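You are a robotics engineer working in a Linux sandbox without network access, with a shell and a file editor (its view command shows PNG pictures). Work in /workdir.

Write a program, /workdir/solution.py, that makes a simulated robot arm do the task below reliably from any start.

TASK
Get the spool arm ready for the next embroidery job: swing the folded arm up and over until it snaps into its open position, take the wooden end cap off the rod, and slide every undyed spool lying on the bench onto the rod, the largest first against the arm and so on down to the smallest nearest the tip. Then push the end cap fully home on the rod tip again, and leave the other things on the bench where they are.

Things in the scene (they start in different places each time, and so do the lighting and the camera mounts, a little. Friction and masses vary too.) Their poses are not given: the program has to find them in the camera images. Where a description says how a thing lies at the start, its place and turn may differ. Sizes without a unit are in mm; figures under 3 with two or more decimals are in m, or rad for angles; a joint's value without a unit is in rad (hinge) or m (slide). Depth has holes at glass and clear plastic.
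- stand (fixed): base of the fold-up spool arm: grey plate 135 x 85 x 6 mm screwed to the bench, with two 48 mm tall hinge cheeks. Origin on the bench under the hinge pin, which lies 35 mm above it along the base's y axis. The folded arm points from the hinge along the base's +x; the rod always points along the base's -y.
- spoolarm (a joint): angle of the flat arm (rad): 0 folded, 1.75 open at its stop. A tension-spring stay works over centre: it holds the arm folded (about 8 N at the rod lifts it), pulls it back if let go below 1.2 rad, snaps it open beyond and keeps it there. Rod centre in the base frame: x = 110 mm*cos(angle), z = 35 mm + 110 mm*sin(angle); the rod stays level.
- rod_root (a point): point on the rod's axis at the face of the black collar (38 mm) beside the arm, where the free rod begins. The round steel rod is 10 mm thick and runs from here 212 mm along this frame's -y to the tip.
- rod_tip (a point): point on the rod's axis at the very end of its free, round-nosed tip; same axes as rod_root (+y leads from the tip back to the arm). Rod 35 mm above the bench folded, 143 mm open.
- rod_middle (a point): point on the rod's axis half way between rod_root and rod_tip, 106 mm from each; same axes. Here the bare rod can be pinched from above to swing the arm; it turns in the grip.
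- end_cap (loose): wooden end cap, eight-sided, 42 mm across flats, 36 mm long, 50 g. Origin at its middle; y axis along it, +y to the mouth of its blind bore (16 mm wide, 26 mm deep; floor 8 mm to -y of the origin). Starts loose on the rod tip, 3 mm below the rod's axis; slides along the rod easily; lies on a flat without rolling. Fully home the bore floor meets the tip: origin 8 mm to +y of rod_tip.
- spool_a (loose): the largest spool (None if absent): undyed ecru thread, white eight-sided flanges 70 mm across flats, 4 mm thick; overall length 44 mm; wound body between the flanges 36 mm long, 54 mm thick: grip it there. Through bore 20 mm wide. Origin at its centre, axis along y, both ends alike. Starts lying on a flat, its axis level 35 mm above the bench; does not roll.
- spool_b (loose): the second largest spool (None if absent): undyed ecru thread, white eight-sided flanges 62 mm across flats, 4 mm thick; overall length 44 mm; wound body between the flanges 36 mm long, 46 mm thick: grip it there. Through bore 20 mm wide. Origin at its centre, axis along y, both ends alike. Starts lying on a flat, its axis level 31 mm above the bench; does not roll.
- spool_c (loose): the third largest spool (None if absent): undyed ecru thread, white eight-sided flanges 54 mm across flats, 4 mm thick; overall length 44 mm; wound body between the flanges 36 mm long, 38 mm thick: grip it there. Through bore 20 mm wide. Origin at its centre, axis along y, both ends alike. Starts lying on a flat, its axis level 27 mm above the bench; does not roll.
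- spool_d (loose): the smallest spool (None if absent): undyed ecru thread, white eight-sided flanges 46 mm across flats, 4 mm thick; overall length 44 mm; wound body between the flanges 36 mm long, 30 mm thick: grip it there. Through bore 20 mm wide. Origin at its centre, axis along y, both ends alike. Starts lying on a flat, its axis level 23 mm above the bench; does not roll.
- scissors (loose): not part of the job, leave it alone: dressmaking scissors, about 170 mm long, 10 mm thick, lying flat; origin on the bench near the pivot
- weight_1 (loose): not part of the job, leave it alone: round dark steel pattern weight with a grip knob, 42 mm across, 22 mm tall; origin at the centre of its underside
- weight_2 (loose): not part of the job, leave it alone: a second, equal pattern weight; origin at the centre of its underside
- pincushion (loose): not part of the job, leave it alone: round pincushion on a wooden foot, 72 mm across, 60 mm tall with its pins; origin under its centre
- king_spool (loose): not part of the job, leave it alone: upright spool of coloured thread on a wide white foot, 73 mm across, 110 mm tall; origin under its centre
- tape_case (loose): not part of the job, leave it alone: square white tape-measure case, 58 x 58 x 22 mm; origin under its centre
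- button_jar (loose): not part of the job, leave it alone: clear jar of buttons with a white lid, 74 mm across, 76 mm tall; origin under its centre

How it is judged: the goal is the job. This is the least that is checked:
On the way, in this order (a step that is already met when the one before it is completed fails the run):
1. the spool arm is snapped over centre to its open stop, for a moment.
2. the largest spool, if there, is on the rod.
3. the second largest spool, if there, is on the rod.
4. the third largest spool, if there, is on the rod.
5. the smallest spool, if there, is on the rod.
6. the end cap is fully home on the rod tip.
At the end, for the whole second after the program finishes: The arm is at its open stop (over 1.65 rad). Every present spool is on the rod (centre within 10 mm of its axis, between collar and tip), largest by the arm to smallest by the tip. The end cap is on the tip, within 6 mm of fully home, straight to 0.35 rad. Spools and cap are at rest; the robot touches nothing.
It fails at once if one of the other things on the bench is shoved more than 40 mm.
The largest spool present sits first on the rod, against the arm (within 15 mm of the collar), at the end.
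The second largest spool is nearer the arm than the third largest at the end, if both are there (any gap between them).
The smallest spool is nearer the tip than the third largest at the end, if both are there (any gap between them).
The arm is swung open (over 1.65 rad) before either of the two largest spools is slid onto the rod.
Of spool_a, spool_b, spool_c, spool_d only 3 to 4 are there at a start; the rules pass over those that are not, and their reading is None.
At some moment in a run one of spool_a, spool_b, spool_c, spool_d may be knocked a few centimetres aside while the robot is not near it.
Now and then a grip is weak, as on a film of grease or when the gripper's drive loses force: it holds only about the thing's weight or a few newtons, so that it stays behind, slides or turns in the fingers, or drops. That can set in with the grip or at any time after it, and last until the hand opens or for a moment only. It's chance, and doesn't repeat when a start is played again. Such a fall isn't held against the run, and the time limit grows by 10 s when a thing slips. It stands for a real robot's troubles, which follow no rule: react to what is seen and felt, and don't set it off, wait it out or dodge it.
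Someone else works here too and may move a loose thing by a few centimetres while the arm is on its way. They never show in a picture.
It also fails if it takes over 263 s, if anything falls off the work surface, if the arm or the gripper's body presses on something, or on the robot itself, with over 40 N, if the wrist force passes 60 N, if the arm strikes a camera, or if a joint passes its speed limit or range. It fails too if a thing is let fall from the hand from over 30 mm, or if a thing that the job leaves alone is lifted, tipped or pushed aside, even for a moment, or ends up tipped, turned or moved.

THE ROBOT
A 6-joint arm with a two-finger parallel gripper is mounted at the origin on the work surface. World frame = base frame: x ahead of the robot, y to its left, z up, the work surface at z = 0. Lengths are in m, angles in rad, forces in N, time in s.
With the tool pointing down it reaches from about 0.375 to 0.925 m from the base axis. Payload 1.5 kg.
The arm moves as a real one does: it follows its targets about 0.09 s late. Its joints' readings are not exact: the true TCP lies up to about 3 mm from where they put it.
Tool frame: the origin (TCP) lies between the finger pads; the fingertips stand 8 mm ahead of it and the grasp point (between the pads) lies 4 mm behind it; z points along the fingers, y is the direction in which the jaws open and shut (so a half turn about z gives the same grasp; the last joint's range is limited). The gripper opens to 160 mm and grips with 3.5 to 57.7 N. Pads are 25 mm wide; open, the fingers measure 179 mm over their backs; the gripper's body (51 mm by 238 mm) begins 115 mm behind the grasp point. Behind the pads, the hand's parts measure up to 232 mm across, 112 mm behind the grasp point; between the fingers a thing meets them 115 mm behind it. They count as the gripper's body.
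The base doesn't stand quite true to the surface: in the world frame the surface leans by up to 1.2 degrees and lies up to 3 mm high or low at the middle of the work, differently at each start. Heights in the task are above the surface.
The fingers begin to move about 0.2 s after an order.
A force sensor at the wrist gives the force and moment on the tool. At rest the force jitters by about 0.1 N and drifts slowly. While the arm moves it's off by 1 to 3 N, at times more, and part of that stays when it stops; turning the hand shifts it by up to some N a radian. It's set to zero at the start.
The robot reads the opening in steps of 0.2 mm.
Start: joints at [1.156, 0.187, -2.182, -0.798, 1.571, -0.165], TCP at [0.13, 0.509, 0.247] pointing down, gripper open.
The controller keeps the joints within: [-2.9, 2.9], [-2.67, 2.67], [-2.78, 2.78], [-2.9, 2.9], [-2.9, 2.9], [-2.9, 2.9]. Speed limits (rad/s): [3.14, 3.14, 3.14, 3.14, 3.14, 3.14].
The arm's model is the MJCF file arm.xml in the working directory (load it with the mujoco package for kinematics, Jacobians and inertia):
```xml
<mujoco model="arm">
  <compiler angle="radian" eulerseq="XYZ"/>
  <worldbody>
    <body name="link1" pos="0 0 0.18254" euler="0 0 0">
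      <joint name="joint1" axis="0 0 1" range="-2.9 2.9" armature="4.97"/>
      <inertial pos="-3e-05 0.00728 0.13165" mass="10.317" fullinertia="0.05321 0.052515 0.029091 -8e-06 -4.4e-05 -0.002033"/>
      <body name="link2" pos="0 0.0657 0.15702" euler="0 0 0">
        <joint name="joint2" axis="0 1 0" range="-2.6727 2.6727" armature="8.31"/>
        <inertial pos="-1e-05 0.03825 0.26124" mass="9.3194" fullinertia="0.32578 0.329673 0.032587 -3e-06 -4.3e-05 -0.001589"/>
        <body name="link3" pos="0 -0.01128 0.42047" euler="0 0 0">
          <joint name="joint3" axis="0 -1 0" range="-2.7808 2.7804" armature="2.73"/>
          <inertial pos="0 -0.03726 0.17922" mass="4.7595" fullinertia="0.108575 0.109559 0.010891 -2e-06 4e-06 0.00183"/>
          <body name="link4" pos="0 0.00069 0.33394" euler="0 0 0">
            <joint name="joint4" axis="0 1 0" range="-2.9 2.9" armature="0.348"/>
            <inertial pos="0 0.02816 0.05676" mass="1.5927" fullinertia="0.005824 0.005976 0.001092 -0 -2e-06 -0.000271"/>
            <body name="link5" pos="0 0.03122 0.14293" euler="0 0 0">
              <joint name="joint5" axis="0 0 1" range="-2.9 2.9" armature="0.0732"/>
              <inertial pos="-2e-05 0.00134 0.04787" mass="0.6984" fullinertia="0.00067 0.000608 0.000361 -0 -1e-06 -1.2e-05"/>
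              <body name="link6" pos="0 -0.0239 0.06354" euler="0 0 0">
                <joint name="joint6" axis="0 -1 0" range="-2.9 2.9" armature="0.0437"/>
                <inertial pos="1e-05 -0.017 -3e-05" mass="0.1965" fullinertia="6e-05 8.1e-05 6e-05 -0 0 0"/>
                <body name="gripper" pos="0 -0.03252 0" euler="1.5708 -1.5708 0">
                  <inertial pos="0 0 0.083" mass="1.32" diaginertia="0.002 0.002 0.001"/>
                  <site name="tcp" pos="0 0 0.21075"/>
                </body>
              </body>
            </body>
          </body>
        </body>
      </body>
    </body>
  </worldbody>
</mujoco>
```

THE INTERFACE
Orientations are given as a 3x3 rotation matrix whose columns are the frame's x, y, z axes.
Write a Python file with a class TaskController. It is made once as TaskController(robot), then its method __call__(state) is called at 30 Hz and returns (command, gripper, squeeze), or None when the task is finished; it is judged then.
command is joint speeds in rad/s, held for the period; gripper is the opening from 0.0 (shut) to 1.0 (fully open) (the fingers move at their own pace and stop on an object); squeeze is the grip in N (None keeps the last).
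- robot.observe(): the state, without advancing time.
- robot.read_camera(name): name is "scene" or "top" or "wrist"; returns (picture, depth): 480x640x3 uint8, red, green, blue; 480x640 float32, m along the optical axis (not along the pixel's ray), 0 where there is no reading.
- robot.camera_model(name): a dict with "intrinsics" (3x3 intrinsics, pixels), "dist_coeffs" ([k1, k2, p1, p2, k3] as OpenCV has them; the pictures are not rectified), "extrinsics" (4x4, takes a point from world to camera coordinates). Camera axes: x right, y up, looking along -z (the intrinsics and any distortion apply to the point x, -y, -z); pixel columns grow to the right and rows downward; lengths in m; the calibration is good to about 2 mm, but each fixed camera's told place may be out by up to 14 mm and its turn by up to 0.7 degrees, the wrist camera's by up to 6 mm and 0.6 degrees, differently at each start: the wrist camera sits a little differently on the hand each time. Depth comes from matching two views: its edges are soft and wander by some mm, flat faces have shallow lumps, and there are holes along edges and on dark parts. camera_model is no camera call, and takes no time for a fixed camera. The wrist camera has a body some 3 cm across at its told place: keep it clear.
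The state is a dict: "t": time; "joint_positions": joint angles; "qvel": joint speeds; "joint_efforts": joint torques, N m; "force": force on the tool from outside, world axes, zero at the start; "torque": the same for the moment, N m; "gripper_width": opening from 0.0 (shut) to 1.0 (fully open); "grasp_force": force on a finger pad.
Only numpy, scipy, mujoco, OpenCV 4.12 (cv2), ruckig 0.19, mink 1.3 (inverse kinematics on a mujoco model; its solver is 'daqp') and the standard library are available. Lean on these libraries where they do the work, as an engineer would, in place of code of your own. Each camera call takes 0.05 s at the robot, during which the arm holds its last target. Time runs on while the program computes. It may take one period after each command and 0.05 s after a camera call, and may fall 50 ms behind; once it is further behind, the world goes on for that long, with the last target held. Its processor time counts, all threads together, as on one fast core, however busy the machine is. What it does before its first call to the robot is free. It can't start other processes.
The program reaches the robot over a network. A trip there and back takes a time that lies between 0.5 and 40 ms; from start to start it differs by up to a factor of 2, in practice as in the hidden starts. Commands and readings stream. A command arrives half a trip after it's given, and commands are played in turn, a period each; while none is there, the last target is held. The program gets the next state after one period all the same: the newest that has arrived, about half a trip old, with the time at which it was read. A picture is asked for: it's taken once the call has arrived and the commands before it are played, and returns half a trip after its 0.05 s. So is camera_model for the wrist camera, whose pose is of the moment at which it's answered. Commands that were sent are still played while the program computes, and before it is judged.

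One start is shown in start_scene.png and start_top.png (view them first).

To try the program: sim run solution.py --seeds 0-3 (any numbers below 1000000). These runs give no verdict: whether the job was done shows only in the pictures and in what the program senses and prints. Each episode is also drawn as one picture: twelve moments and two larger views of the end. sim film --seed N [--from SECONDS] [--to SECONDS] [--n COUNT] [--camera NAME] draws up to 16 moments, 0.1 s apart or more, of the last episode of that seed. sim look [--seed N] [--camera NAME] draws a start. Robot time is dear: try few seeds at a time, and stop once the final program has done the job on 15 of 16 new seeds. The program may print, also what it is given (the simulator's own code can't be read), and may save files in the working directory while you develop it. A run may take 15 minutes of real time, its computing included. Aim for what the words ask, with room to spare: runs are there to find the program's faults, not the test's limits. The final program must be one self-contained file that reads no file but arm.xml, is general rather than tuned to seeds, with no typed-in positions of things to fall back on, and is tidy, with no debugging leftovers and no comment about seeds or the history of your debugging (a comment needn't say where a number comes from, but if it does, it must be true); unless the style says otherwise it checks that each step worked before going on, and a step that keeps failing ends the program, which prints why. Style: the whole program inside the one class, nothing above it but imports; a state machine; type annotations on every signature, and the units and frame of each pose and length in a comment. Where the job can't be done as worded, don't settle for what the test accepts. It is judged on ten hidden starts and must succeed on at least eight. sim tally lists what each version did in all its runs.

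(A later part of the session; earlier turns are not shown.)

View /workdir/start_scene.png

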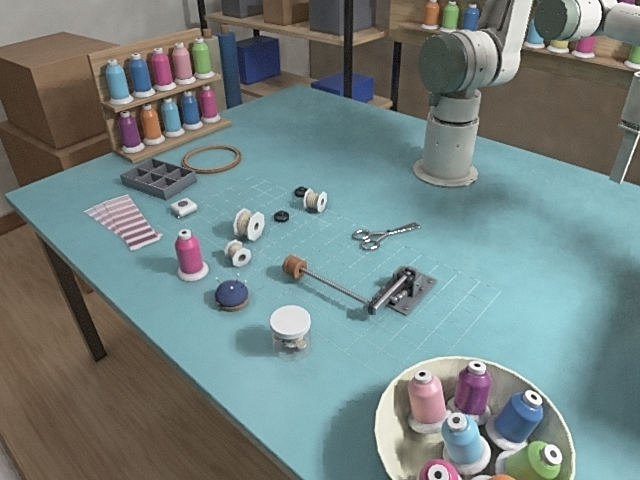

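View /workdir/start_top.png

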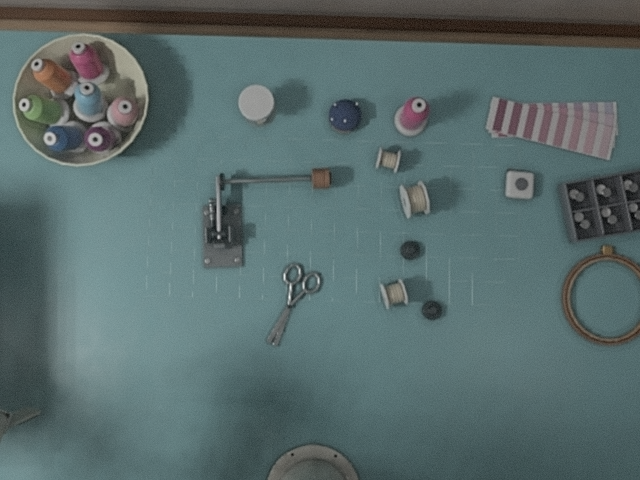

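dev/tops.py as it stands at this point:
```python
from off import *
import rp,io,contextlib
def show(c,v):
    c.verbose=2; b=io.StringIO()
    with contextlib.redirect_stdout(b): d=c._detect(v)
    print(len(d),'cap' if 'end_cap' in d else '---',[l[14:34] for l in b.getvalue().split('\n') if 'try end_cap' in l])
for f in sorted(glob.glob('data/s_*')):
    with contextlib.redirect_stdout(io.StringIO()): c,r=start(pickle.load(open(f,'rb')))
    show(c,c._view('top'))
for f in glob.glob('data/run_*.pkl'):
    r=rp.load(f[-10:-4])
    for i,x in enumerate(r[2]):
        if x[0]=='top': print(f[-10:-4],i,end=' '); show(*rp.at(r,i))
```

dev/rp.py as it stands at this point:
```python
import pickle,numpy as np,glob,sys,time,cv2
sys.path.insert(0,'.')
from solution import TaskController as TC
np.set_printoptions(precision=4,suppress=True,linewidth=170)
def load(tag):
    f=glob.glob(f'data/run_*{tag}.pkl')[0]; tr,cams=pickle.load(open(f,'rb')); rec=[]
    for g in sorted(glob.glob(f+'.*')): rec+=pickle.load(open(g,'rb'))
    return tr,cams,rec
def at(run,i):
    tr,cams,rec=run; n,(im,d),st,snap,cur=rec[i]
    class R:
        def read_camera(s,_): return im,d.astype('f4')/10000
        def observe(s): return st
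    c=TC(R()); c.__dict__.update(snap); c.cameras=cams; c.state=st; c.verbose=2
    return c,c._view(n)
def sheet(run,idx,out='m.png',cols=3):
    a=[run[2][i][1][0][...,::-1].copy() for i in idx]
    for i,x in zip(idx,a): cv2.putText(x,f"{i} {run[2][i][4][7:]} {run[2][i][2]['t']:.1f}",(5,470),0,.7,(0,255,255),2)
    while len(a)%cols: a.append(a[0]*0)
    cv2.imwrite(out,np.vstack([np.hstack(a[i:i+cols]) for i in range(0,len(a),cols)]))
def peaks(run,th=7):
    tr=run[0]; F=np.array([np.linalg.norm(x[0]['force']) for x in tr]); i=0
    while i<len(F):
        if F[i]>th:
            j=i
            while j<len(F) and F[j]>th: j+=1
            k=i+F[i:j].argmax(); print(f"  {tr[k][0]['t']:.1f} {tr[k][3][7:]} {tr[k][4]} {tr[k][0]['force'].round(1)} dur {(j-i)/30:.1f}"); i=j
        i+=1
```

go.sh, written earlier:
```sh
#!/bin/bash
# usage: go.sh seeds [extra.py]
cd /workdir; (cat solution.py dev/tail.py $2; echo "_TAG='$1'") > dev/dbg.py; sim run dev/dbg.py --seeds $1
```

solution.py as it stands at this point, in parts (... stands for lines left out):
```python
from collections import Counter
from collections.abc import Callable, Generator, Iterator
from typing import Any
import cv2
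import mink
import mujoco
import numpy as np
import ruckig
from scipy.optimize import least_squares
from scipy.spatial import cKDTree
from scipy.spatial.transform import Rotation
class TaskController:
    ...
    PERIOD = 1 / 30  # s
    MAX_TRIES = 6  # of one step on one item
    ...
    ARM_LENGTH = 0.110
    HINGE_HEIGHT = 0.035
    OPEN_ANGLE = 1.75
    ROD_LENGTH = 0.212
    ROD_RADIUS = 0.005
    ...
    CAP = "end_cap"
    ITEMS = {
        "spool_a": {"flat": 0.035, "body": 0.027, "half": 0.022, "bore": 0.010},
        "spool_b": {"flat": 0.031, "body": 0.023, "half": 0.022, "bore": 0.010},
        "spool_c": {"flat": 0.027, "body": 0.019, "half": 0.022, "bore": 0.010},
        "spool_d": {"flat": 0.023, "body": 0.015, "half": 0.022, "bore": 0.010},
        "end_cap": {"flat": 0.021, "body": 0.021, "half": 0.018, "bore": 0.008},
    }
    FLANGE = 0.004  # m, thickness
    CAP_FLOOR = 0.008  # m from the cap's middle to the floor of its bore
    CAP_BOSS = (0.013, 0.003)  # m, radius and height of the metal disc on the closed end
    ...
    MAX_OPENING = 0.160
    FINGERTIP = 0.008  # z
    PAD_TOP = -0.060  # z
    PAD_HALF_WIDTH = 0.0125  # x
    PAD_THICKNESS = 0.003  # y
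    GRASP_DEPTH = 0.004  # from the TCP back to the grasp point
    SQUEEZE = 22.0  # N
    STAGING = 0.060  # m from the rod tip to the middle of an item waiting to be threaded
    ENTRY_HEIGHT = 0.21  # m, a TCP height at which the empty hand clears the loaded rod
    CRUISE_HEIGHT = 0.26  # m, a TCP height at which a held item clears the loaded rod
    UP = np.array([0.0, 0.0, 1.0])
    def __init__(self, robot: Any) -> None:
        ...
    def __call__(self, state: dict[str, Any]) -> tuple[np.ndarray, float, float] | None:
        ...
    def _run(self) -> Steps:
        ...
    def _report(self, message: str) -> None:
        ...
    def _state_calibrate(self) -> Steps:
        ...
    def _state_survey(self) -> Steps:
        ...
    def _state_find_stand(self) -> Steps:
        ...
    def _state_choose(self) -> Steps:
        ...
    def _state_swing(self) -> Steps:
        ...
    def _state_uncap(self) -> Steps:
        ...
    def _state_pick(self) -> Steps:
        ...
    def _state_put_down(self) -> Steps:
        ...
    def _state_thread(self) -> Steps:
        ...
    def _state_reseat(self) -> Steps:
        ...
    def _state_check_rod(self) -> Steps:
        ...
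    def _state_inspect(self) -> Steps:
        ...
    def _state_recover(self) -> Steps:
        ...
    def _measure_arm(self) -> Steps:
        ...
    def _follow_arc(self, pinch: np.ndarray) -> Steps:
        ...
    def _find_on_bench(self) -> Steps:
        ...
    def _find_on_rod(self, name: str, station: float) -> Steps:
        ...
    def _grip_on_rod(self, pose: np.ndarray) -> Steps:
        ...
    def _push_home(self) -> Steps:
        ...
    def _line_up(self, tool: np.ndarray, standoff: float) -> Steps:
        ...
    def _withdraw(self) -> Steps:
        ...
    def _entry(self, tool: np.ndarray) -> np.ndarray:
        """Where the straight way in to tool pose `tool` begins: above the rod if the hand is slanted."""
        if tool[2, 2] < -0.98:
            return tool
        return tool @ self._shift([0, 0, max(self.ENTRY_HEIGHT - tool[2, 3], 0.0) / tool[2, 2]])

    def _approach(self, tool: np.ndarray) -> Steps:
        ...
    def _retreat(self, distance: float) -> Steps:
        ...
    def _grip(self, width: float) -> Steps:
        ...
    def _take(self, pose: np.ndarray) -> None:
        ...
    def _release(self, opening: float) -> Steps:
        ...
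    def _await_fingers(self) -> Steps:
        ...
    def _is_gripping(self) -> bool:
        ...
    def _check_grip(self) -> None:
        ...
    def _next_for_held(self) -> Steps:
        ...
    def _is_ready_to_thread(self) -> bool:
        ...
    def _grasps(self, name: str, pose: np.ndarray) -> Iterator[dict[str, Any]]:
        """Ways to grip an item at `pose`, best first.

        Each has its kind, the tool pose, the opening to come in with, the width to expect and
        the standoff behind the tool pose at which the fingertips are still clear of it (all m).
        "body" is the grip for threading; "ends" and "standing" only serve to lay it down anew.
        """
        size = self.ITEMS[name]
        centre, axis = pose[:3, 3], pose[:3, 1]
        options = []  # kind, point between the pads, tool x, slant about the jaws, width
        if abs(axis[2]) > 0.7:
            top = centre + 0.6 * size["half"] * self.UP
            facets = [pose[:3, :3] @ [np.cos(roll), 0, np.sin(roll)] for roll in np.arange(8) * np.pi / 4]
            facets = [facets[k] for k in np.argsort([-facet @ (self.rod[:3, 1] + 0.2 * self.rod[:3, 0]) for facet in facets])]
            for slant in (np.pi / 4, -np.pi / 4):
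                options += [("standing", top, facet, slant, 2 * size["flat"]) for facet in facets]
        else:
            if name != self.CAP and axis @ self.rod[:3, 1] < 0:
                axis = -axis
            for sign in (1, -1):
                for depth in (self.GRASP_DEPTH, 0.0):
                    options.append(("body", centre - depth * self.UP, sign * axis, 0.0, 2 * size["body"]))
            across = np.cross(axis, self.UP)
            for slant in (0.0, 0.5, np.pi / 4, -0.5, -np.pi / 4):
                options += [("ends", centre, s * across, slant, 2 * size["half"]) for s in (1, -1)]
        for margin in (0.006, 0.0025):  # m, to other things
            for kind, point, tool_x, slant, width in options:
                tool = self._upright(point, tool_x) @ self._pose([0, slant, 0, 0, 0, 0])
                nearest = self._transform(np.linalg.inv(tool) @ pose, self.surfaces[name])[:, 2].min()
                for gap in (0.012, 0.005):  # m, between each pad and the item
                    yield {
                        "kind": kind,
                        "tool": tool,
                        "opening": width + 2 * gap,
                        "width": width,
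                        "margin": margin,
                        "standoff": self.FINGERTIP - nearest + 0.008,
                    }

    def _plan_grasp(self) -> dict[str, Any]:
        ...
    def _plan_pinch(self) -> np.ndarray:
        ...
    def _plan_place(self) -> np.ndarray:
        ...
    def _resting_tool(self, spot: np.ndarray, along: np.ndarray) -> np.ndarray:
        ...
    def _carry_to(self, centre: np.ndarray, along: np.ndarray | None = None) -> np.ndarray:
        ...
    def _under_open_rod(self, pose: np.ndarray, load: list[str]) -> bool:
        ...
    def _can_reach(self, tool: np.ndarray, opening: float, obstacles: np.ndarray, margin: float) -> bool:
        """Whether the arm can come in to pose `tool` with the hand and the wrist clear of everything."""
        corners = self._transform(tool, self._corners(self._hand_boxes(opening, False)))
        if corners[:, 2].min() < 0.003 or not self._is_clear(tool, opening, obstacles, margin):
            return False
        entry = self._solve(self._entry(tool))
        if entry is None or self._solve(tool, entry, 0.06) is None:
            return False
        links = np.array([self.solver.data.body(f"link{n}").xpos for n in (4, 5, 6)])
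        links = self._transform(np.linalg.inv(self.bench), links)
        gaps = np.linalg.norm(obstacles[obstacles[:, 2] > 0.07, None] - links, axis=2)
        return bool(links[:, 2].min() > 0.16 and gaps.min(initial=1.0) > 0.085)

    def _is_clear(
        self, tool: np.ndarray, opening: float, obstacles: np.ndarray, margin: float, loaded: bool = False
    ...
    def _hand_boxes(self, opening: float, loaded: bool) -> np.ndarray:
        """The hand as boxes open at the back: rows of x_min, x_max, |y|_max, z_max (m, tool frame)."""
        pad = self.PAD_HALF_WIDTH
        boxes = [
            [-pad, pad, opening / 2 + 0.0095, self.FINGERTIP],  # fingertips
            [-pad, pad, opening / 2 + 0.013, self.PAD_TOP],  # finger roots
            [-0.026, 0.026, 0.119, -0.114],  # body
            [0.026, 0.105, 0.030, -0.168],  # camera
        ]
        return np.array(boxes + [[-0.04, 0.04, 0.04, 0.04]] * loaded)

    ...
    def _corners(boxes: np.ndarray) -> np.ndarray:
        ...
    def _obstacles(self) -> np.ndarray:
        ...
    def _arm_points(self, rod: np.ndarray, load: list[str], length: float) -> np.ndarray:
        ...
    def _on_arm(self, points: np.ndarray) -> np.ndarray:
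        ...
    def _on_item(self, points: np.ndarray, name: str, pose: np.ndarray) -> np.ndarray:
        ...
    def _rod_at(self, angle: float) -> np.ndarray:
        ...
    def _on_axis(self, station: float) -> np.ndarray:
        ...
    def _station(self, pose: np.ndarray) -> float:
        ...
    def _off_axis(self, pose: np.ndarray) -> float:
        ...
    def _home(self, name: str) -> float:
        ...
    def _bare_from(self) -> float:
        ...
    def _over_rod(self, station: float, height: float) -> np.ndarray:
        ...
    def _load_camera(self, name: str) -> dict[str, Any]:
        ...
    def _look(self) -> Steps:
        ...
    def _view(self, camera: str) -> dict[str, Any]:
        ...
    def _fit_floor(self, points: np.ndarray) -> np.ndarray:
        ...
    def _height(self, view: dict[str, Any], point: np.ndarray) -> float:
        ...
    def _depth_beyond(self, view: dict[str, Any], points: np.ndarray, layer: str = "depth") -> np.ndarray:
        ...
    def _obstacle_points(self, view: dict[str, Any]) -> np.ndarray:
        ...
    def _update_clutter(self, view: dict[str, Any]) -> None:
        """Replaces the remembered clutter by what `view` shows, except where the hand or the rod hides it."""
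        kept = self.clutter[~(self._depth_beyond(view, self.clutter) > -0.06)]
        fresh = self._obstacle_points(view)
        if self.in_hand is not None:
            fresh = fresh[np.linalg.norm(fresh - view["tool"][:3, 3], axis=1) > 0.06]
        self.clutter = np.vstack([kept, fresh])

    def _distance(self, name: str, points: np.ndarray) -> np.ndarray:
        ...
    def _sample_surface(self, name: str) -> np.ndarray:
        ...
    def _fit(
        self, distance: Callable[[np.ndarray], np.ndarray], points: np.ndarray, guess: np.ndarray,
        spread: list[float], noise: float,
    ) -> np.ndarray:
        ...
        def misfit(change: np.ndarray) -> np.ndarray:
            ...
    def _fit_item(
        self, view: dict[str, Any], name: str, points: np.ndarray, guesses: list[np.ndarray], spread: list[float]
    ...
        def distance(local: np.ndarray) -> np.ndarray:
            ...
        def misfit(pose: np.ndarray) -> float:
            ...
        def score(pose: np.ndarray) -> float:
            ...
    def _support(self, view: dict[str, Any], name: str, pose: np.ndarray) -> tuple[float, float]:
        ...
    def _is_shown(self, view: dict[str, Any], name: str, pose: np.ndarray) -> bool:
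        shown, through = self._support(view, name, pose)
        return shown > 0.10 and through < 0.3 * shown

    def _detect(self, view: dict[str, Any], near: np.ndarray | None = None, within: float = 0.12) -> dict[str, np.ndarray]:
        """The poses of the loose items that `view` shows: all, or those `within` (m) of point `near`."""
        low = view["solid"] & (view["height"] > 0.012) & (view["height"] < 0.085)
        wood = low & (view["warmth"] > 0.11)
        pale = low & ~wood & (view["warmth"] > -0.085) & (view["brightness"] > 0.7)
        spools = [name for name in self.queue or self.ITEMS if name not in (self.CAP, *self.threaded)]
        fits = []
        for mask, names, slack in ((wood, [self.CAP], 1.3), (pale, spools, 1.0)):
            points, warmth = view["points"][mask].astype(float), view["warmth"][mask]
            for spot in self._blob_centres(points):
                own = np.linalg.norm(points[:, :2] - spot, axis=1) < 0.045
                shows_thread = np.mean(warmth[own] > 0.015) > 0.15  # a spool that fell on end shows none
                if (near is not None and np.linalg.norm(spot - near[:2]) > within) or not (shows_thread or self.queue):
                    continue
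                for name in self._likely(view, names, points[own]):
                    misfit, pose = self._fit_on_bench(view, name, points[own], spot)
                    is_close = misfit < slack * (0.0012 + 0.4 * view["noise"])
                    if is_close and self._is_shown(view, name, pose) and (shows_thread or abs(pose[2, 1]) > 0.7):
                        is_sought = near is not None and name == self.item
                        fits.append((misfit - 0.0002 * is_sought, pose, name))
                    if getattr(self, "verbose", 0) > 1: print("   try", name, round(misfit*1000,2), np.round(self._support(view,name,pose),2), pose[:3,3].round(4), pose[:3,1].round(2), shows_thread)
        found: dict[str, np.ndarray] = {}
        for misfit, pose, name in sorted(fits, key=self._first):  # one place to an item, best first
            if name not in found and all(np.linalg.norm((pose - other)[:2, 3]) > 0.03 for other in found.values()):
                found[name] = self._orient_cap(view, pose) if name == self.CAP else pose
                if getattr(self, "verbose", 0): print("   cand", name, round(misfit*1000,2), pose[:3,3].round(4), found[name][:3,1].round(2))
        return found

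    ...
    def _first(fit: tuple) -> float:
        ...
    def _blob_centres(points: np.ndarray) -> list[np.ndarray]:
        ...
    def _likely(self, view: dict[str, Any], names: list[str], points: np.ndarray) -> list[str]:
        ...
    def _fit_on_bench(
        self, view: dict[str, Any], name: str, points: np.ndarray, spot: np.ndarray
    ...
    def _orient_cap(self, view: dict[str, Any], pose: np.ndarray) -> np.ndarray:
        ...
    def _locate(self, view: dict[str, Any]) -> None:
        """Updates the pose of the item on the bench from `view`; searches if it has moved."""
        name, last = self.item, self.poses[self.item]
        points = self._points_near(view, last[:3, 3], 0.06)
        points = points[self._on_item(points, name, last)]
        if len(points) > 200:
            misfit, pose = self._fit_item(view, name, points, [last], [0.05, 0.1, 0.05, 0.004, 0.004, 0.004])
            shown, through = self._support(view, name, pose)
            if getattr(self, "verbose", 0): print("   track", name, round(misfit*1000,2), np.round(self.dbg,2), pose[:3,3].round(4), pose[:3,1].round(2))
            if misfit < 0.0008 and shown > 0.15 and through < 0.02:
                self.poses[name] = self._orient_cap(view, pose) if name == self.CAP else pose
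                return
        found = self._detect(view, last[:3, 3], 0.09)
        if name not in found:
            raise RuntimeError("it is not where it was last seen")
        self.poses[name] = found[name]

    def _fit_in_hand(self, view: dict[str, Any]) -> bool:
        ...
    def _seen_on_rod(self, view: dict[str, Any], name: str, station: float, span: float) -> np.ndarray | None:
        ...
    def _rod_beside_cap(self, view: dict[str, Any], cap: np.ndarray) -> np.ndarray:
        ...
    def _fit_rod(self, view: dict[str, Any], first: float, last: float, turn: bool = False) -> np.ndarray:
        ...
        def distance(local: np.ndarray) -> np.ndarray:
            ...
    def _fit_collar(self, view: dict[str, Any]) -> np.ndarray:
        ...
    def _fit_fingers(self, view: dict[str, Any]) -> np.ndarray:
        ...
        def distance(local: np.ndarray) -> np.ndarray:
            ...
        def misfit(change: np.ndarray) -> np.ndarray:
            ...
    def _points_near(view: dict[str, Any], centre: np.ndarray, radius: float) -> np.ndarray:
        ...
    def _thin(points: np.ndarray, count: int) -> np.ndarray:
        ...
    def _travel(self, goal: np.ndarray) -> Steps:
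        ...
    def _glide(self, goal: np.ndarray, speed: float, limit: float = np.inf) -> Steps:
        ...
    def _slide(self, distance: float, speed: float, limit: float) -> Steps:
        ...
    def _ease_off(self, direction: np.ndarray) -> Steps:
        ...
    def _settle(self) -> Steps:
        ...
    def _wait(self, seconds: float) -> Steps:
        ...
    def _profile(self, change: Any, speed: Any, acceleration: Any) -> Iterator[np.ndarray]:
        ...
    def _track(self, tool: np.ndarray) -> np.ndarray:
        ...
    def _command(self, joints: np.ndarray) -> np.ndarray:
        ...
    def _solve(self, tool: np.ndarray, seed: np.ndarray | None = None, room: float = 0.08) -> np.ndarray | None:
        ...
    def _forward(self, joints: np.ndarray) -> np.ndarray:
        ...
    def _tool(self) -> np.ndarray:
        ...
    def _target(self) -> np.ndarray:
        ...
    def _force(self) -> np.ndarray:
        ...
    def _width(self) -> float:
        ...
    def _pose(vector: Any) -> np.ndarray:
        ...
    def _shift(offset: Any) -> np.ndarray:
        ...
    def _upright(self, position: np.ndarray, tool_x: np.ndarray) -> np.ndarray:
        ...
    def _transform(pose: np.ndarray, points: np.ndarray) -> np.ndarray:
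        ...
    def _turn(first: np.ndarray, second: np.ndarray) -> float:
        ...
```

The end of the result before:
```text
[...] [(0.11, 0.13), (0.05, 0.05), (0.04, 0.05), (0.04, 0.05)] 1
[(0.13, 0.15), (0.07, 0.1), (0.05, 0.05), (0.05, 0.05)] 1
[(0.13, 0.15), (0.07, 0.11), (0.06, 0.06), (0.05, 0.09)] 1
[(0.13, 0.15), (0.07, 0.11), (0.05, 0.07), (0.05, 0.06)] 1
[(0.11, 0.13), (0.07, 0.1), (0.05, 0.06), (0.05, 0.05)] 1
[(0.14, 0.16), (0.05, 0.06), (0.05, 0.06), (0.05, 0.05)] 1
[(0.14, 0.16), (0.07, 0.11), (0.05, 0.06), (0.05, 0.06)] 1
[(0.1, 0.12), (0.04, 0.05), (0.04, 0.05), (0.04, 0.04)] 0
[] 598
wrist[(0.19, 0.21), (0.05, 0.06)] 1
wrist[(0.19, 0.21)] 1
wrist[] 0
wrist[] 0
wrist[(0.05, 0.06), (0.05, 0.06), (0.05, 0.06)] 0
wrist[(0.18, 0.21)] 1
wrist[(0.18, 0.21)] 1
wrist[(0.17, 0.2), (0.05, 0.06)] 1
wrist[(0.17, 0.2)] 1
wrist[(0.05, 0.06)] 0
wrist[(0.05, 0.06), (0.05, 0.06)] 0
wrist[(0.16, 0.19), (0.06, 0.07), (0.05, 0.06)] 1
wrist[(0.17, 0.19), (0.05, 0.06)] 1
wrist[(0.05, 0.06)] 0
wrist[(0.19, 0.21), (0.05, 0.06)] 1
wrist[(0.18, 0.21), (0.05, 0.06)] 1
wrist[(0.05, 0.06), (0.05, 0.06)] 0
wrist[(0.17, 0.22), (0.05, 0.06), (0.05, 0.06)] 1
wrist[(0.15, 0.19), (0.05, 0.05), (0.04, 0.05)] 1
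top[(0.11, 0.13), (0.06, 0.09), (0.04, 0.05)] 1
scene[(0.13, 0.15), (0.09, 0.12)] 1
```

```bash
cd /workdir; python - <<'E'
s=open('solution.py').read()
def rep(a,b,n=1):
    global s
    assert s.count(a)>=1,a
    s=s.replace(a,b)
rep('wood = low & (view["warmth"] > 0.11)','wood = low & (view["warmth"] > 0.075)')
rep('pale = low & ~wood & (view["warmth"] > -0.085) & (view["brightness"] > 0.7)','''pale = low & (view["warmth"] > -0.085) & (view["warmth"] < 0.10) & (view["brightness"] > 0.7)
        tall = view["points"][view["solid"] & (view["height"] > 0.085) & (view["height"] < 0.115)]''')
rep('''                own = np.linalg.norm(points[:, :2] - spot, axis=1) < 0.045
''','''                if near is not None and np.linalg.norm(spot - near[:2]) > within:
                    continue
                own = np.linalg.norm(points[:, :2] - spot, axis=1) < 0.045
                is_tall = np.sum(np.linalg.norm(tall[:, :2] - spot, axis=1) < 0.03) > 0.3 * own.sum()
''')
rep("if (near is not None and np.linalg.norm(spot - near[:2]) > within) or not (shows_thread or self.queue):","if is_tall or not (shows_thread or self.queue):")
rep('''        shown, through = self._support(view, name, pose)
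        return shown > 0.10 and through < 0.3 * shown''','''        """Whether `view` bears out an item at `pose`; the noisier the view, the more it may see through."""
        shown, through = self._support(view, name, pose)
        return shown > 0.10 and through < shown * view["noise"] / 0.003''')
open('solution.py','w').write(s)
E
OMP_NUM_THREADS=1 python dev/tops.py;  time dev/go.sh 5-6 dev/inj1.py > log2.txt; grep -v -e collar -e '] choose' -e ' rod \[' -e onrod -e orient log2.txt
```

```text
5 cap [' 1.57 [0.33 0.  ] [ ']
5 cap [' 1.58 [0.43 0.  ] [0']
5 cap [' 1.72 [0.3  0.01] [0']
4 cap [' 1.66 [0.41 0.  ] [0']
4 cap [' 1.62 [0.36 0.01] [ ']
5 cap [' 1.7 [0.34 0.  ] [0.']
5 cap [' 1.62 [0.32 0.  ] [ ']
5 cap [' 1.79 [0.37 0.  ] [0']
5 cap [' 1.51 [0.34 0.  ] [0']
4 cap [' 1.36 [0.41 0.  ] [0']
5 cap [' 1.6 [0.38 0.  ] [0.']
5 cap [' 1.85 [0.3 0. ] [0.6']
669099 2 4 cap [' 1.64 [0.36 0.  ] [ ']
496243 2 4 cap [' 1.65 [0.34 0.  ] [ ']
496243 14 4 cap [' 1.61 [0.39 0.  ] [ ']
496243 20 4 cap [' 1.64 [0.4 0. ] [ 0.']
496243 31 2 cap [' 1.67 [0.37 0.  ] [ ']
496243 36 2 cap [' 1.77 [0.37 0.  ] [ ']
496243 40 2 cap [' 1.66 [0.38 0.  ] [ ']
496243 46 2 cap [' 1.46 [0.41 0.  ] [ ']
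496243 50 2 cap [' 1.61 [0.37 0.  ] [ ']
496243 55 2 cap [' 1.56 [0.36 0.  ] [ ']
306221 2 5 cap [' 1.74 [0.32 0.  ] [ ']
447335 2 5 cap [' 1.73 [0.34 0.  ] [ ']
447335 37 1 --- [' 1.8 [0.38 0.  ] [ 0']
seed 5: ran (57.13 s, 2.22 s of it while the program computed)
  peaks (forces smoothed over 0.04 s; joint_speed as a share of its limit): {'wrist_N': 11.03, 'joint_speed': 0.58}; upsets: ['spool_d knocked at 54.2 s']
  printed:
    [0.0] calibrate end_cap pic#0
       fingers [ 0.27  0.2  -0.25] [-3.9 -1.2 -3.4] 0.6500298227272161
    [0.4] survey end_cap pic#2
       cand spool_d 1.45 [0.7067 0.012  0.0231] [-0.22 -0.98 -0.  ]
       cand spool_c 1.61 [0.4859 0.006  0.027 ] [0.06 1.   0.01]
       cand spool_b 1.65 [ 0.4546 -0.1373  0.0311] [-0.35  0.94  0.  ]
       cand spool_a 1.66 [ 0.6012 -0.2243  0.0351] [0.22 0.98 0.  ]
       cand end_cap 1.77 [ 0.6207 -0.018   0.0309] [ 0.15  0.99 -0.  ]
    [0.7] find_stand end_cap pic#3
       cand end_cap 0.22 [ 0.6227 -0.0197  0.0318] [0.09 1.   0.01]
       cand spool_d 0.48 [0.7084 0.0112 0.0232] [ 0.2   0.98 -0.01]
    4.4 s: to go on the rod: spool_a, spool_b, spool_c, spool_d, end_cap
    [4.8] swing end_cap pic#5
    16.3 s: arm open at 1.75 rad
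    [16.3] uncap end_cap pic#7
       hand 0.36 [0.43 0.  ] [-0.3 -0.2 -3.7] [ 1.    -0.005 -0.001] 0.0442
    [23.9] put_down end_cap pic#9
       hand 0.37 [0.43 0.  ] [-0.4 -0.3 -3.7] [ 1.    -0.001 -0.009] 0.0442
       track end_cap 0.39 [0.39 0.  ] [ 0.639  -0.0943  0.0218] [0.09 1.   0.  ]
    30.7 s: end_cap laid down
    [30.8] pick spool_a pic#11
       cand spool_a 0.27 [ 0.6048 -0.2236  0.0366] [0.19 0.98 0.  ]
       track spool_a 0.41 [0.4 0. ] [ 0.6047 -0.2239  0.0365] [0.2  0.98 0.  ]
       hand 0.4 [0.4 0. ] [-0.  -0.3 -3.9] [ 1.    -0.001  0.002] 0.0539
    [37.6] thread spool_a pic#14
    45.0 s: step thread for spool_a failed: the way leads out of reach
    [45.0] recover spool_a pic#14
    46.1 s: step recover for spool_a failed: the way leads out of reach
    [46.1] recover spool_a pic#14
    47.3 s: step recover for spool_a failed: the way leads out of reach
    [47.3] recover spool_a pic#14
    48.3 s: step recover for spool_a failed: the way leads out of reach
    [48.3] recover spool_a pic#14
    49.1 s: step recover for spool_a failed: the way leads out of reach
    [49.1] recover spool_a pic#14
    50.0 s: step recover for spool_a failed: the way leads out of reach
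    [50.0] recover spool_a pic#14
    50.8 s: step recover for spool_a failed: the way leads out of reach
    [50.8] recover spool_a pic#14
    51.7 s: step recover for spool_a failed: the way leads out of reach
    [51.7] recover spool_a pic#14
    52.5 s: step recover for spool_a failed: the way leads out of reach
    [52.5] recover spool_a pic#14
    53.3 s: step recover for spool_a failed: the way leads out of reach
    [53.3] recover spool_a pic#14
    54.2 s: step recover for spool_a failed: the way leads out of reach
    [54.2] recover spool_a pic#14
    55.0 s: step recover for spool_a failed: the way leads out of reach
    [55.0] recover spool_a pic#14
    55.8 s: step recover for spool_a failed: the way leads out of reach
    55.8 s: giving up on step recover for spool_a: the way leads out of reach
    saved data/run_5-6_960754.pkl
seed 6: ran (152.87 s, 8.12 s of it while the program computed)
  peaks (forces smoothed over 0.04 s; joint_speed as a share of its limit): {'wrist_N': 10.92, 'joint_speed': 0.57}; upsets: ['spool_a knocked at 19.1 s']
  printed:
    [0.0] calibrate end_cap pic#0
       fingers [0.08 0.34 0.12] [-0.  -1.6  3.7] 0.8723352275025855
    [0.5] survey end_cap pic#2
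       cand spool_d 1.35 [ 0.4838 -0.0289  0.023 ] [-0.34  0.94  0.  ]
       cand end_cap 1.71 [ 0.5751 -0.0189  0.0333] [-0.11 -0.99 -0.1 ]
       cand spool_c 1.72 [ 0.5551 -0.3059  0.0269] [-0.28 -0.96  0.  ]
       cand spool_a 1.85 [ 0.4293 -0.3554  0.0349] [0.02 1.   0.  ]
    [0.8] find_stand end_cap pic#3
       cand end_cap 0.22 [ 0.5775 -0.0185  0.0316] [0.05 1.   0.01]
       cand spool_d 0.47 [ 0.4882 -0.0231  0.0229] [-0.4   0.92  0.  ]
    4.3 s: to go on the rod: spool_a, spool_c, spool_d, end_cap
    [4.6] swing end_cap pic#5
    16.2 s: arm open at 1.75 rad
    [16.2] uncap end_cap pic#7
       hand 0.35 [0.43 0.  ] [-0.1 -0.3 -3.4] [ 1.     0.002 -0.008] 0.0442
    [23.9] put_down end_cap pic#9
       hand 0.35 [0.44 0.  ] [-0.1 -0.4 -3.5] [ 1.     0.    -0.008] 0.0442
       track end_cap 0.41 [0.41 0.  ] [ 0.5934 -0.1127  0.0215] [ 0.07  1.   -0.  ]
    30.6 s: end_cap laid down
    [30.7] pick spool_a pic#11
       cand spool_a 0.26 [ 0.4433 -0.2893  0.0362] [0.02 1.   0.  ]
       track spool_a 0.38 [0.4 0. ] [ 0.4433 -0.2892  0.0354] [ 0.02  1.   -0.  ]
       hand 0.37 [0.39 0.  ] [-0.3 -0.4 -3.7] [ 1.    -0.004 -0.001] 0.0539
    [37.7] thread spool_a pic#14
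    [45.3] survey spool_a pic#14
       cand spool_d 1.47 [ 0.4862 -0.0252  0.023 ] [-0.36  0.93  0.  ]
       cand spool_c 1.72 [ 0.5577 -0.3007  0.0271] [-0.25 -0.97  0.  ]
       cand end_cap 1.83 [ 0.594  -0.1081  0.0213] [0.09 0.99 0.05]
       cand spool_a 2.17 [ 0.4444 -0.3094  0.0221] [-0. -0.  1.]
    [49.8] pick spool_a pic#15
       cand spool_a 0.32 [ 0.4444 -0.3113  0.023 ] [-0.   -0.01  1.  ]
       cand spool_c 0.52 [ 0.5552 -0.2999  0.0285] [-0.25 -0.97  0.  ]
       track spool_a 0.47 [0.32 0.  ] [ 0.4446 -0.311   0.0235] [-0.01 -0.    1.  ]
       hand 0.46 [0.28 0.  ] [-9.7 -0.6  9.4] [ 0.709 -0.006 -0.705] 0.0701
    [63.7] put_down spool_a pic#18
       hand 0.46 [0.28 0.  ] [-9.2  0.1  9.7] [ 0.692 -0.012 -0.722] 0.0701
       track spool_a 0.49 [0.31 0.  ] [ 0.2736 -0.3226  0.0346] [-0.04 -1.    0.  ]
    75.0 s: spool_a laid down
    [75.1] pick spool_a pic#20
       cand spool_a 0.27 [ 0.2729 -0.3216  0.0349] [-0.03 -1.   -0.  ]
       track spool_a 0.38 [0.4 0. ] [ 0.2729 -0.3218  0.0344] [-0.04 -1.    0.  ]
       hand 0.38 [0.36 0.  ] [-0.1 -0.4 -3.6] [-1.     0.001 -0.001] 0.0539
    [83.6] thread spool_a pic#23
       hand 0.39 [0.38 0.  ] [-0.2 -0.4 -3.6] [ 1.    -0.005  0.001] 0.0539
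       felt True -1.1
    [95.9] check_rod spool_a pic#24
    96.7 s: spool_a is home
    [96.8] pick spool_c pic#25
       cand spool_c 0.26 [ 0.5557 -0.3001  0.0287] [0.26 0.97 0.01]
       track spool_c 0.38 [0.4 0. ] [ 0.5556 -0.3006  0.0281] [ 0.26  0.97 -0.  ]
       hand 0.38 [0.33 0.  ] [-0.  -0.4 -3.9] [ 1.    -0.001  0.004] 0.038
    [104.0] thread spool_c pic#28
    107.0 s: step thread for spool_c failed: it slipped out of the fingers
    [107.0] recover spool_c pic#29
    [108.8] check_rod spool_c pic#29
    [110.3] survey spool_c pic#30
       cand spool_d 1.33 [ 0.4896 -0.018   0.023 ] [ 0.01  1.   -0.  ]
       cand end_cap 1.47 [ 0.5937 -0.1087  0.0214] [0.05 1.   0.03]
       cand spool_c 1.48 [0.396  0.0132 0.0269] [-0.83  0.56  0.  ]
    [112.9] pick spool_c pic#31
       cand spool_c 0.33 [0.3996 0.0141 0.0269] [-0.82  0.58 -0.  ]
    115.4 s: step pick for spool_c failed: there is no room for the hand
    [115.4] recover spool_c pic#32
    [117.5] survey spool_c pic#32
       cand spool_d 1.32 [ 0.4883 -0.0157  0.023 ] [0.07 1.   0.  ]
       cand spool_c 1.6 [0.3966 0.0118 0.0269] [-0.84  0.55 -0.  ]
       cand end_cap 1.73 [ 0.5931 -0.116   0.0217] [0.06 1.   0.06]
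    [120.5] pick spool_c pic#33
       cand spool_c 0.31 [0.3999 0.0139 0.0268] [-0.82  0.57 -0.01]
    123.1 s: step pick for spool_c failed: there is no room for the hand
    [123.1] recover spool_c pic#34
    [125.3] survey spool_c pic#34
       cand spool_d 1.44 [ 0.4861 -0.0172  0.0231] [-0.09 -1.    0.  ]
       cand spool_c 1.5 [0.3971 0.0123 0.027 ] [-0.84  0.55  0.  ]
       cand end_cap 1.66 [ 0.595  -0.1097  0.0209] [0.11 0.99 0.03]
    [128.5] pick spool_c pic#35
       cand spool_c 0.31 [0.3996 0.0139 0.0268] [-0.81  0.58 -0.01]
    131.0 s: step pick for spool_c failed: there is no room for the hand
    [131.0] recover spool_c pic#36
    [133.2] survey spool_c pic#36
       cand spool_d 1.36 [ 0.4896 -0.0172  0.023 ] [-0.06 -1.   -0.  ]
       cand spool_c 1.61 [0.3971 0.0136 0.027 ] [-0.84  0.55  0.  ]
       cand end_cap 1.88 [ 0.5925 -0.1153  0.0226] [0.18 0.98 0.01]
    [136.2] pick spool_c pic#37
       cand spool_c 0.33 [0.3996 0.0138 0.0269] [-0.81  0.58 -0.01]
    138.8 s: step pick for spool_c failed: there is no room for the hand
    [138.8] recover spool_c pic#38
    [141.0] survey spool_c pic#38
       cand spool_d 1.3 [ 0.4893 -0.0168  0.023 ] [ 0.01  1.   -0.  ]
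       cand spool_c 1.6 [0.397  0.0135 0.0269] [-0.8  0.6 -0. ]
       cand end_cap 1.66 [ 0.5946 -0.1108  0.0221] [0.14 0.99 0.03]
    [143.9] pick spool_c pic#39
       cand spool_c 0.28 [0.3998 0.0138 0.0268] [-0.81  0.58 -0.01]
    146.4 s: step pick for spool_c failed: there is no room for the hand
    [146.4] recover spool_c pic#40
    [148.4] survey spool_c pic#40
       cand spool_d 1.34 [ 0.4885 -0.0167  0.023 ] [ 0.02  1.   -0.  ]
       cand spool_c 1.43 [0.3976 0.0133 0.027 ] [-0.84  0.54  0.  ]
       cand end_cap 1.57 [ 0.5948 -0.1099  0.0215] [ 0.07  1.   -0.02]
    151.5 s: giving up on step pick for spool_c: there is no room for the hand
    saved data/run_5-6_876529.pkl
seed 5 drawn, picture: /workdir/pics/film_23_5.png
seed 6 drawn, picture: /workdir/pics/film_23_6.png
2 run

real	5m56.826s
user	0m0.058s
sys	0m0.020s
```

```bash
cd /workdir; python - <<'E'
s=open('solution.py').read()
def rep(a,b,n=1):
    global s
    assert s.count(a)>=1,a
    s=s.replace(a,b)
def between(a,b,new):
    global s
    i=s.index(a); j=s.index(b,i); s=s[:i]+new+s[j:]
rep('''        tall = view["points"][view["solid"] & (view["height"] > 0.085) & (view["height"] < 0.115)]''','''        tall = view["solid"] & (view["height"] > 0.085) & (view["height"] < 0.115)''')
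rep('''        for mask, names, slack in ((wood, [self.CAP], 1.3), (pale, spools, 1.0)):
            points, warmth = view["points"][mask].astype(float), view["warmth"][mask]
''','''        for mask, alien, names, slack in ((wood, tall, [self.CAP], 1.3), (pale, tall | wood, spools, 1.0)):
            points, warmth = view["points"][mask].astype(float), view["warmth"][mask]
            others = view["points"][alien]
''')
rep("is_tall = np.sum(np.linalg.norm(tall[:, :2] - spot, axis=1) < 0.03) > 0.3 * own.sum()","is_alien = np.sum(np.linalg.norm(others[:, :2] - spot, axis=1) < 0.025) > 0.3 * own.sum()")
rep("if is_tall or","if is_alien or")
between('        options = []  # kind','                nearest =','''        options = []  # kind, TCP, tool x, lean about tool x, slant about the jaws, width
        if abs(axis[2]) > 0.7:
            top = centre + 0.6 * size["half"] * self.UP
            facets = [pose[:3, :3] @ [np.cos(roll), 0, np.sin(roll)] for roll in np.arange(8) * np.pi / 4]
            for slant in (np.pi / 4, -np.pi / 4):
                options += [("standing", top, facet, 0.0, slant, 2 * size["flat"]) for facet in facets]
        else:
            if name != self.CAP and axis @ self.rod[:3, 1] < 0:
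                axis = -axis
            deep = centre - self.GRASP_DEPTH * self.UP
            holds = [(deep, 0.0), (centre, 0.0)]
            if name != self.CAP:  # a round body can be gripped by a leaning hand
                holds += [(centre, lean) for lean in (0.2, -0.2, 0.35, -0.35, 0.5, -0.5)]
            for point, lean in holds:
                options += [("body", point, s * axis, s * lean, 0.0, 2 * size["body"]) for s in (1, -1)]
            across = np.cross(axis, self.UP)
            for slant in (0.0, 0.25, 0.5, 0.75, -0.25, -0.5, -0.75, 0.95):
                options += [("ends", centre, s * across, 0.0, slant, 2 * size["half"]) for s in (1, -1)]
        for margin in (0.006, 0.0025):  # m, to other things
            for kind, point, tool_x, lean, slant, width in options:
                tool = self._upright(point, tool_x) @ self._pose([lean, slant, 0, 0, 0, 0])
''')
rep("if tool[2, 2] < -0.98:","if tool[2, 2] < -0.99:")
rep('''        return bool(links[:, 2].min() > 0.16 and gaps.min(initial=1.0) > 0.085)''','''        off_base = np.linalg.norm(links[:, :2], axis=1).min()
        return bool(links[:, 2].min() > 0.16 and off_base > 0.165 and gaps.min(initial=1.0) > 0.085)''')
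open('solution.py','w').write(s)
E
cat > dev/cov.py <<'E'
from rp import *
from collections import Counter
rng=np.random.default_rng(0)
for tag,i in (('876529',31),('447335',31)):
    r=load(tag); c,v=at(r,i); c.verbose=0
    if tag=='876529':
        c._update_clutter(v); c.poses|=c._detect(v,c.poses[c.item][:3,3])
        try: g=c._plan_grasp(); print('case',g['kind'],g['tool'][:3,2],g['opening'])
        except RuntimeError as e: print(e)
    c.clutter=np.zeros((0,3))
    for name in c.queue:
      c.threaded=c.queue[:c.queue.index(name)]; c.item=name; z=c.ITEMS[name]
      for up in (0,1):
        cnt=Counter(); bad=[]; t=time.time()
        for k in range(40):
            x,y=rng.normal(0,.04),rng.normal(-.24,.045); p=c._transform(c.rod,np.array([x,y,0])); yaw=rng.uniform(0,6.28)
            P=c._pose([0,0,yaw,p[0],p[1],z['half'] if up else z['flat']])@c._pose([up*np.pi/2,0,0,0,0,0]); c.poses[name]=P
            try: cnt[c._plan_grasp()['kind']]+=1
            except RuntimeError: bad.append((round(x*1000),round(y*1000),round(np.degrees(yaw)%180)))
        print(tag,c.rod[0,3].round(2),name,up,dict(cnt),bad,round((time.time()-t)/40,2))
E
OMP_NUM_THREADS=1 python dev/cov.py; OMP_NUM_THREADS=1 python dev/tops.py | cut -c1-16 | tr '\n' '|'
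```

```text
there is no room for the hand
876529 0.46 spool_a 0 {'body': 30, 'ends': 7} [(-13, -174, 44), (-29, -212, 41), (-30, -176, 24)] 0.03
876529 0.46 spool_a 1 {'standing': 40} [] 0.02
876529 0.46 spool_c 0 {'body': 30, 'ends': 6} [(-33, -134, 150), (-26, -207, 31), (-38, -215, 30), (-61, -149, 116)] 0.03
876529 0.46 spool_c 1 {'standing': 40} [] 0.01
876529 0.46 spool_d 0 {'body': 25, 'ends': 10} [(6, -177, 21), (22, -161, 40), (18, -208, 27), (-13, -158, 24), (19, -178, 29)] 0.02
876529 0.46 spool_d 1 {'standing': 40} [] 0.01
876529 0.46 end_cap 0 {'body': 15, 'ends': 21} [(-81, -216, 175), (-30, -189, 4), (-94, -195, 57), (-42, -129, 129)] 0.02
876529 0.46 end_cap 1 {'standing': 40} [] 0.01
447335 0.51 spool_a 0 {'body': 38, 'ends': 2} [] 0.0
447335 0.51 spool_a 1 {'standing': 40} [] 0.01
447335 0.51 spool_b 0 {'body': 30, 'ends': 9} [(-33, -135, 30)] 0.01
447335 0.51 spool_b 1 {'standing': 38} [(-85, -164, 159), (-24, -149, 130)] 0.02
447335 0.51 spool_c 0 {'body': 29, 'ends': 10} [(-40, -217, 7)] 0.03
447335 0.51 spool_c 1 {'standing': 38} [(-1, -131, 77), (-23, -123, 80)] 0.02
447335 0.51 spool_d 0 {'body': 22, 'ends': 13} [(-33, -181, 177), (15, -225, 32), (-33, -222, 22), (-10, -196, 30), (-3, -194, 29)] 0.02
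447335 0.51 spool_d 1 {'standing': 39} [(-100, -163, 66)] 0.02
447335 0.51 end_cap 0 {'ends': 20, 'body': 15} [(-38, -225, 15), (-31, -202, 24), (-46, -205, 29), (-35, -171, 22), (-59, -180, 174)] 0.02
447335 0.51 end_cap 1 {'standing': 39} [(-87, -150, 67)] 0.02
5 cap [' 1.57 [0|5 cap [' 1.58 [0|5 cap [' 1.72 [0|4 cap [' 1.66 [0|4 cap [' 1.62 [0|5 cap [' 1.7 [0.|5 cap [' 1.62 [0|5 cap [' 1.79 [0|5 cap [' 1.51 [0|4 cap [' 1.36 [0|5 cap [' 1.6 [0.|5 cap [' 1.85 [0|669099 2 4 cap [|496243 2 4 cap [|496243 14 4 cap |496243 20 4 cap |496243 31 2 cap |496243 36 2 cap |496243 40 2 cap |496243 46 2 cap |496243 50 2 cap |496243 55 2 cap |306221 2 5 cap [|447335 2 5 cap [|447335 37 2 cap |876529 2 4 cap [|876529 14 4 cap |876529 30 3 cap |876529 32 3 cap |876529 34 3 cap |876529 36 3 cap |876529 38 3 cap |876529 40 3 cap |960754 2 5 cap [|
```

```bash
cd /workdir; python - <<'E'
s=open('solution.py').read()
def rep(a,b,n=1):
    global s
    assert s.count(a)>=1,a
    s=s.replace(a,b)
rep('''            for slant in (0.0, 0.25, 0.5, 0.75, -0.25, -0.5, -0.75, 0.95):
                options += [("ends", centre, s * across, 0.0, slant, 2 * size["half"]) for s in (1, -1)]
''','''            rim = centre + (size["flat"] - 0.007) * self.UP  # held here, the hand's body passes over the rod
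            holds = [(centre, slant) for slant in (0.0, 0.25, 0.5, 0.75, -0.25, -0.5, -0.75, 0.95)]
            holds += [(rim, slant) for slant in (0.0, 0.15, -0.15, 0.3, -0.3, 0.45, -0.45)]
            for point, slant in holds:
                options += [("ends", point, s * across, 0.0, slant, 2 * size["half"]) for s in (1, -1)]
''')
rep('''        return np.array(boxes + [[-0.04, 0.04, 0.04, 0.04]] * loaded)''','''        if loaded:
            ahead = 0.0 if self.in_hand is None else max(self.in_hand[2, 3], 0.0)
            boxes.append([-0.04, 0.04, 0.04, 0.04 + ahead])
        return np.array(boxes)''')
rep('''fresh - view["tool"][:3, 3], axis=1) > 0.06]''','''fresh - (view["tool"] @ self.in_hand)[:3, 3], axis=1) > 0.055]''')
open('solution.py','w').write(s)
E
OMP_NUM_THREADS=1 python dev/cov.py; python - <<'E'
import sys; sys.path.insert(0,'dev')
from rp import *
r=load('876529'); c,v=at(r,31); c.verbose=0; c._update_clutter(v); c.poses|=c._detect(v,c.poses[c.item][:3,3]); P=c.poses[c.item]
o=c._obstacles(); o=o[~c._on_item(o,c.item,P)]
for g in c._grasps(c.item,P):
    if g['margin']<.003 and g['opening']-g['width']<.015:
        t=g['tool']; q=c._solve(t,room=.01)
        print(g['kind'],t[:3,2].round(2),t[2,3].round(3),c._is_clear(t,g['opening'],o,.0025),c._is_clear(t@c._shift([0,0,-.08]),g['opening'],o,0,True),c._can_reach(t,g['opening'],o[:0],0),None if q is None else q.round(2))
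E
```

```text
there is no room for the hand
876529 0.46 spool_a 0 {'body': 30, 'ends': 7} [(-13, -174, 44), (-29, -212, 41), (-30, -176, 24)] 0.03
876529 0.46 spool_a 1 {'standing': 40} [] 0.01
876529 0.46 spool_c 0 {'body': 30, 'ends': 6} [(-33, -134, 150), (-26, -207, 31), (-38, -215, 30), (-61, -149, 116)] 0.03
876529 0.46 spool_c 1 {'standing': 40} [] 0.02
876529 0.46 spool_d 0 {'body': 25, 'ends': 10} [(6, -177, 21), (22, -161, 40), (18, -208, 27), (-13, -158, 24), (19, -178, 29)] 0.02
876529 0.46 spool_d 1 {'standing': 40} [] 0.01
876529 0.46 end_cap 0 {'body': 15, 'ends': 22} [(-30, -189, 4), (-94, -195, 57), (-42, -129, 129)] 0.02
876529 0.46 end_cap 1 {'standing': 40} [] 0.01
447335 0.51 spool_a 0 {'body': 38, 'ends': 2} [] 0.01
447335 0.51 spool_a 1 {'standing': 40} [] 0.01
447335 0.51 spool_b 0 {'body': 30, 'ends': 9} [(-33, -135, 30)] 0.02
447335 0.51 spool_b 1 {'standing': 38} [(-85, -164, 159), (-24, -149, 130)] 0.02
447335 0.51 spool_c 0 {'body': 29, 'ends': 11} [] 0.02
447335 0.51 spool_c 1 {'standing': 38} [(-1, -131, 77), (-23, -123, 80)] 0.02
447335 0.51 spool_d 0 {'body': 22, 'ends': 14} [(-33, -181, 177), (15, -225, 32), (-10, -196, 30), (-3, -194, 29)] 0.03
447335 0.51 spool_d 1 {'standing': 39} [(-100, -163, 66)] 0.02
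447335 0.51 end_cap 0 {'ends': 23, 'body': 15} [(-31, -202, 24), (-35, -171, 22)] 0.02
447335 0.51 end_cap 1 {'standing': 39} [(-87, -150, 67)] 0.02
body [ 0.  0. -1.] 0.023 False False True [-0.19  0.89 -2.67 -1.97  1.58 -2.71]
body [ 0.  0. -1.] 0.023 False False True [-0.19  0.89 -2.67 -1.97  1.58  0.43]
body [ 0.  0. -1.] 0.027 False False True [-0.19  0.87 -2.67 -1.95  1.58 -2.71]
body [ 0.  0. -1.] 0.027 False False True [-0.19  0.87 -2.67 -1.95  1.58  0.43]
body [-0.11 -0.16 -0.98] 0.027 False False True [-0.07  0.75 -2.57 -1.63  1.41 -2.59]
body [-0.11 -0.16 -0.98] 0.027 False False True [-0.07  0.75 -2.57 -1.63  1.41  0.55]
body [ 0.11  0.16 -0.98] 0.027 True True False [-0.32  1.04 -2.75 -2.26  1.76 -2.84]
body [ 0.11  0.16 -0.98] 0.027 True True False [-0.32  1.04 -2.75 -2.26  1.76  0.3 ]
body [-0.2  -0.28 -0.94] 0.027 False False True [ 0.    0.7  -2.48 -1.38  1.29 -2.5 ]
body [-0.2  -0.28 -0.94] 0.027 False False True [ 0.    0.7  -2.48 -1.38  1.29  0.64]
body [ 0.2   0.28 -0.94] 0.027 True True False None
body [ 0.2   0.28 -0.94] 0.027 True True False None
body [-0.28 -0.39 -0.88] 0.027 False False True [ 0.06  0.67 -2.38 -1.13  1.2  -2.4 ]
body [-0.28 -0.39 -0.88] 0.027 False False True [ 0.06  0.67 -2.38 -1.13  1.2   0.74]
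body [ 0.28  0.39 -0.88] 0.027 True True False None
body [ 0.28  0.39 -0.88] 0.027 True True False None
ends [ 0.  0. -1.] 0.027 False False True [-0.19  0.87 -2.67 -1.95  1.58 -1.14]
ends [ 0.  0. -1.] 0.027 False False True [-0.19  0.87 -2.67 -1.95  1.58  2.  ]
ends [ 0.14  0.2  -0.97] 0.027 True True False [-0.35  1.09 -2.77 -2.33  1.81 -1.3 ]
ends [-0.14 -0.2  -0.97] 0.027 False False True [-0.05  0.73 -2.54 -1.54  1.37  2.15]
ends [ 0.28  0.39 -0.88] 0.027 True True False None
ends [-0.28 -0.39 -0.88] 0.027 False False True [ 0.06  0.67 -2.38 -1.13  1.2   2.31]
ends [ 0.39  0.56 -0.73] 0.027 True True False None
ends [-0.39 -0.56 -0.73] 0.027 False False True [ 0.14  0.69 -2.19 -0.72  1.06  2.48]
ends [-0.14 -0.2  -0.97] 0.027 False False True [-0.05  0.73 -2.54 -1.54  1.37 -0.99]
ends [ 0.14  0.2  -0.97] 0.027 True True False [-0.35  1.09 -2.77 -2.33  1.81  1.84]
ends [-0.28 -0.39 -0.88] 0.027 False False True [ 0.06  0.67 -2.38 -1.13  1.2  -0.83]
ends [ 0.28  0.39 -0.88] 0.027 True True False None
ends [-0.39 -0.56 -0.73] 0.027 False False True [ 0.14  0.69 -2.19 -0.72  1.06 -0.67]
ends [ 0.39  0.56 -0.73] 0.027 True True False None
ends [ 0.47  0.67 -0.58] 0.027 True True False None
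ends [-0.47 -0.67 -0.58] 0.027 False False True [ 0.19  0.76 -2.01 -0.39  0.98  2.62]
ends [ 0.  0. -1.] 0.047 True False True [-0.19  0.77 -2.68 -1.86  1.58 -1.14]
ends [ 0.  0. -1.] 0.047 True False True [-0.19  0.77 -2.68 -1.86  1.58  2.  ]
ends [ 0.09  0.12 -0.99] 0.047 True False False [-0.28  0.89 -2.75 -2.09  1.71 -1.24]
ends [-0.09 -0.12 -0.99] 0.047 False False True [-0.1   0.68 -2.6  -1.62  1.45  2.09]
ends [-0.09 -0.12 -0.99] 0.047 False False True [-0.1   0.68 -2.6  -1.62  1.45 -1.05]
ends [ 0.09  0.12 -0.99] 0.047 True False False [-0.28  0.89 -2.75 -2.09  1.71  1.9 ]
ends [ 0.17  0.24 -0.96] 0.047 True True False None
ends [-0.17 -0.24 -0.96] 0.047 False False True [-0.02  0.63 -2.51 -1.38  1.33  2.18]
ends [-0.17 -0.24 -0.96] 0.047 False False True [-0.02  0.63 -2.51 -1.38  1.33 -0.96]
ends [ 0.17  0.24 -0.96] 0.047 True True False None
ends [ 0.25  0.36 -0.9 ] 0.047 True True False None
ends [-0.25 -0.36 -0.9 ] 0.047 False False True [ 0.04  0.61 -2.41 -1.14  1.23  2.27]
ends [-0.25 -0.36 -0.9 ] 0.047 False False True [ 0.04  0.61 -2.41 -1.14  1.23 -0.87]
ends [ 0.25  0.36 -0.9 ] 0.047 True True False None
```

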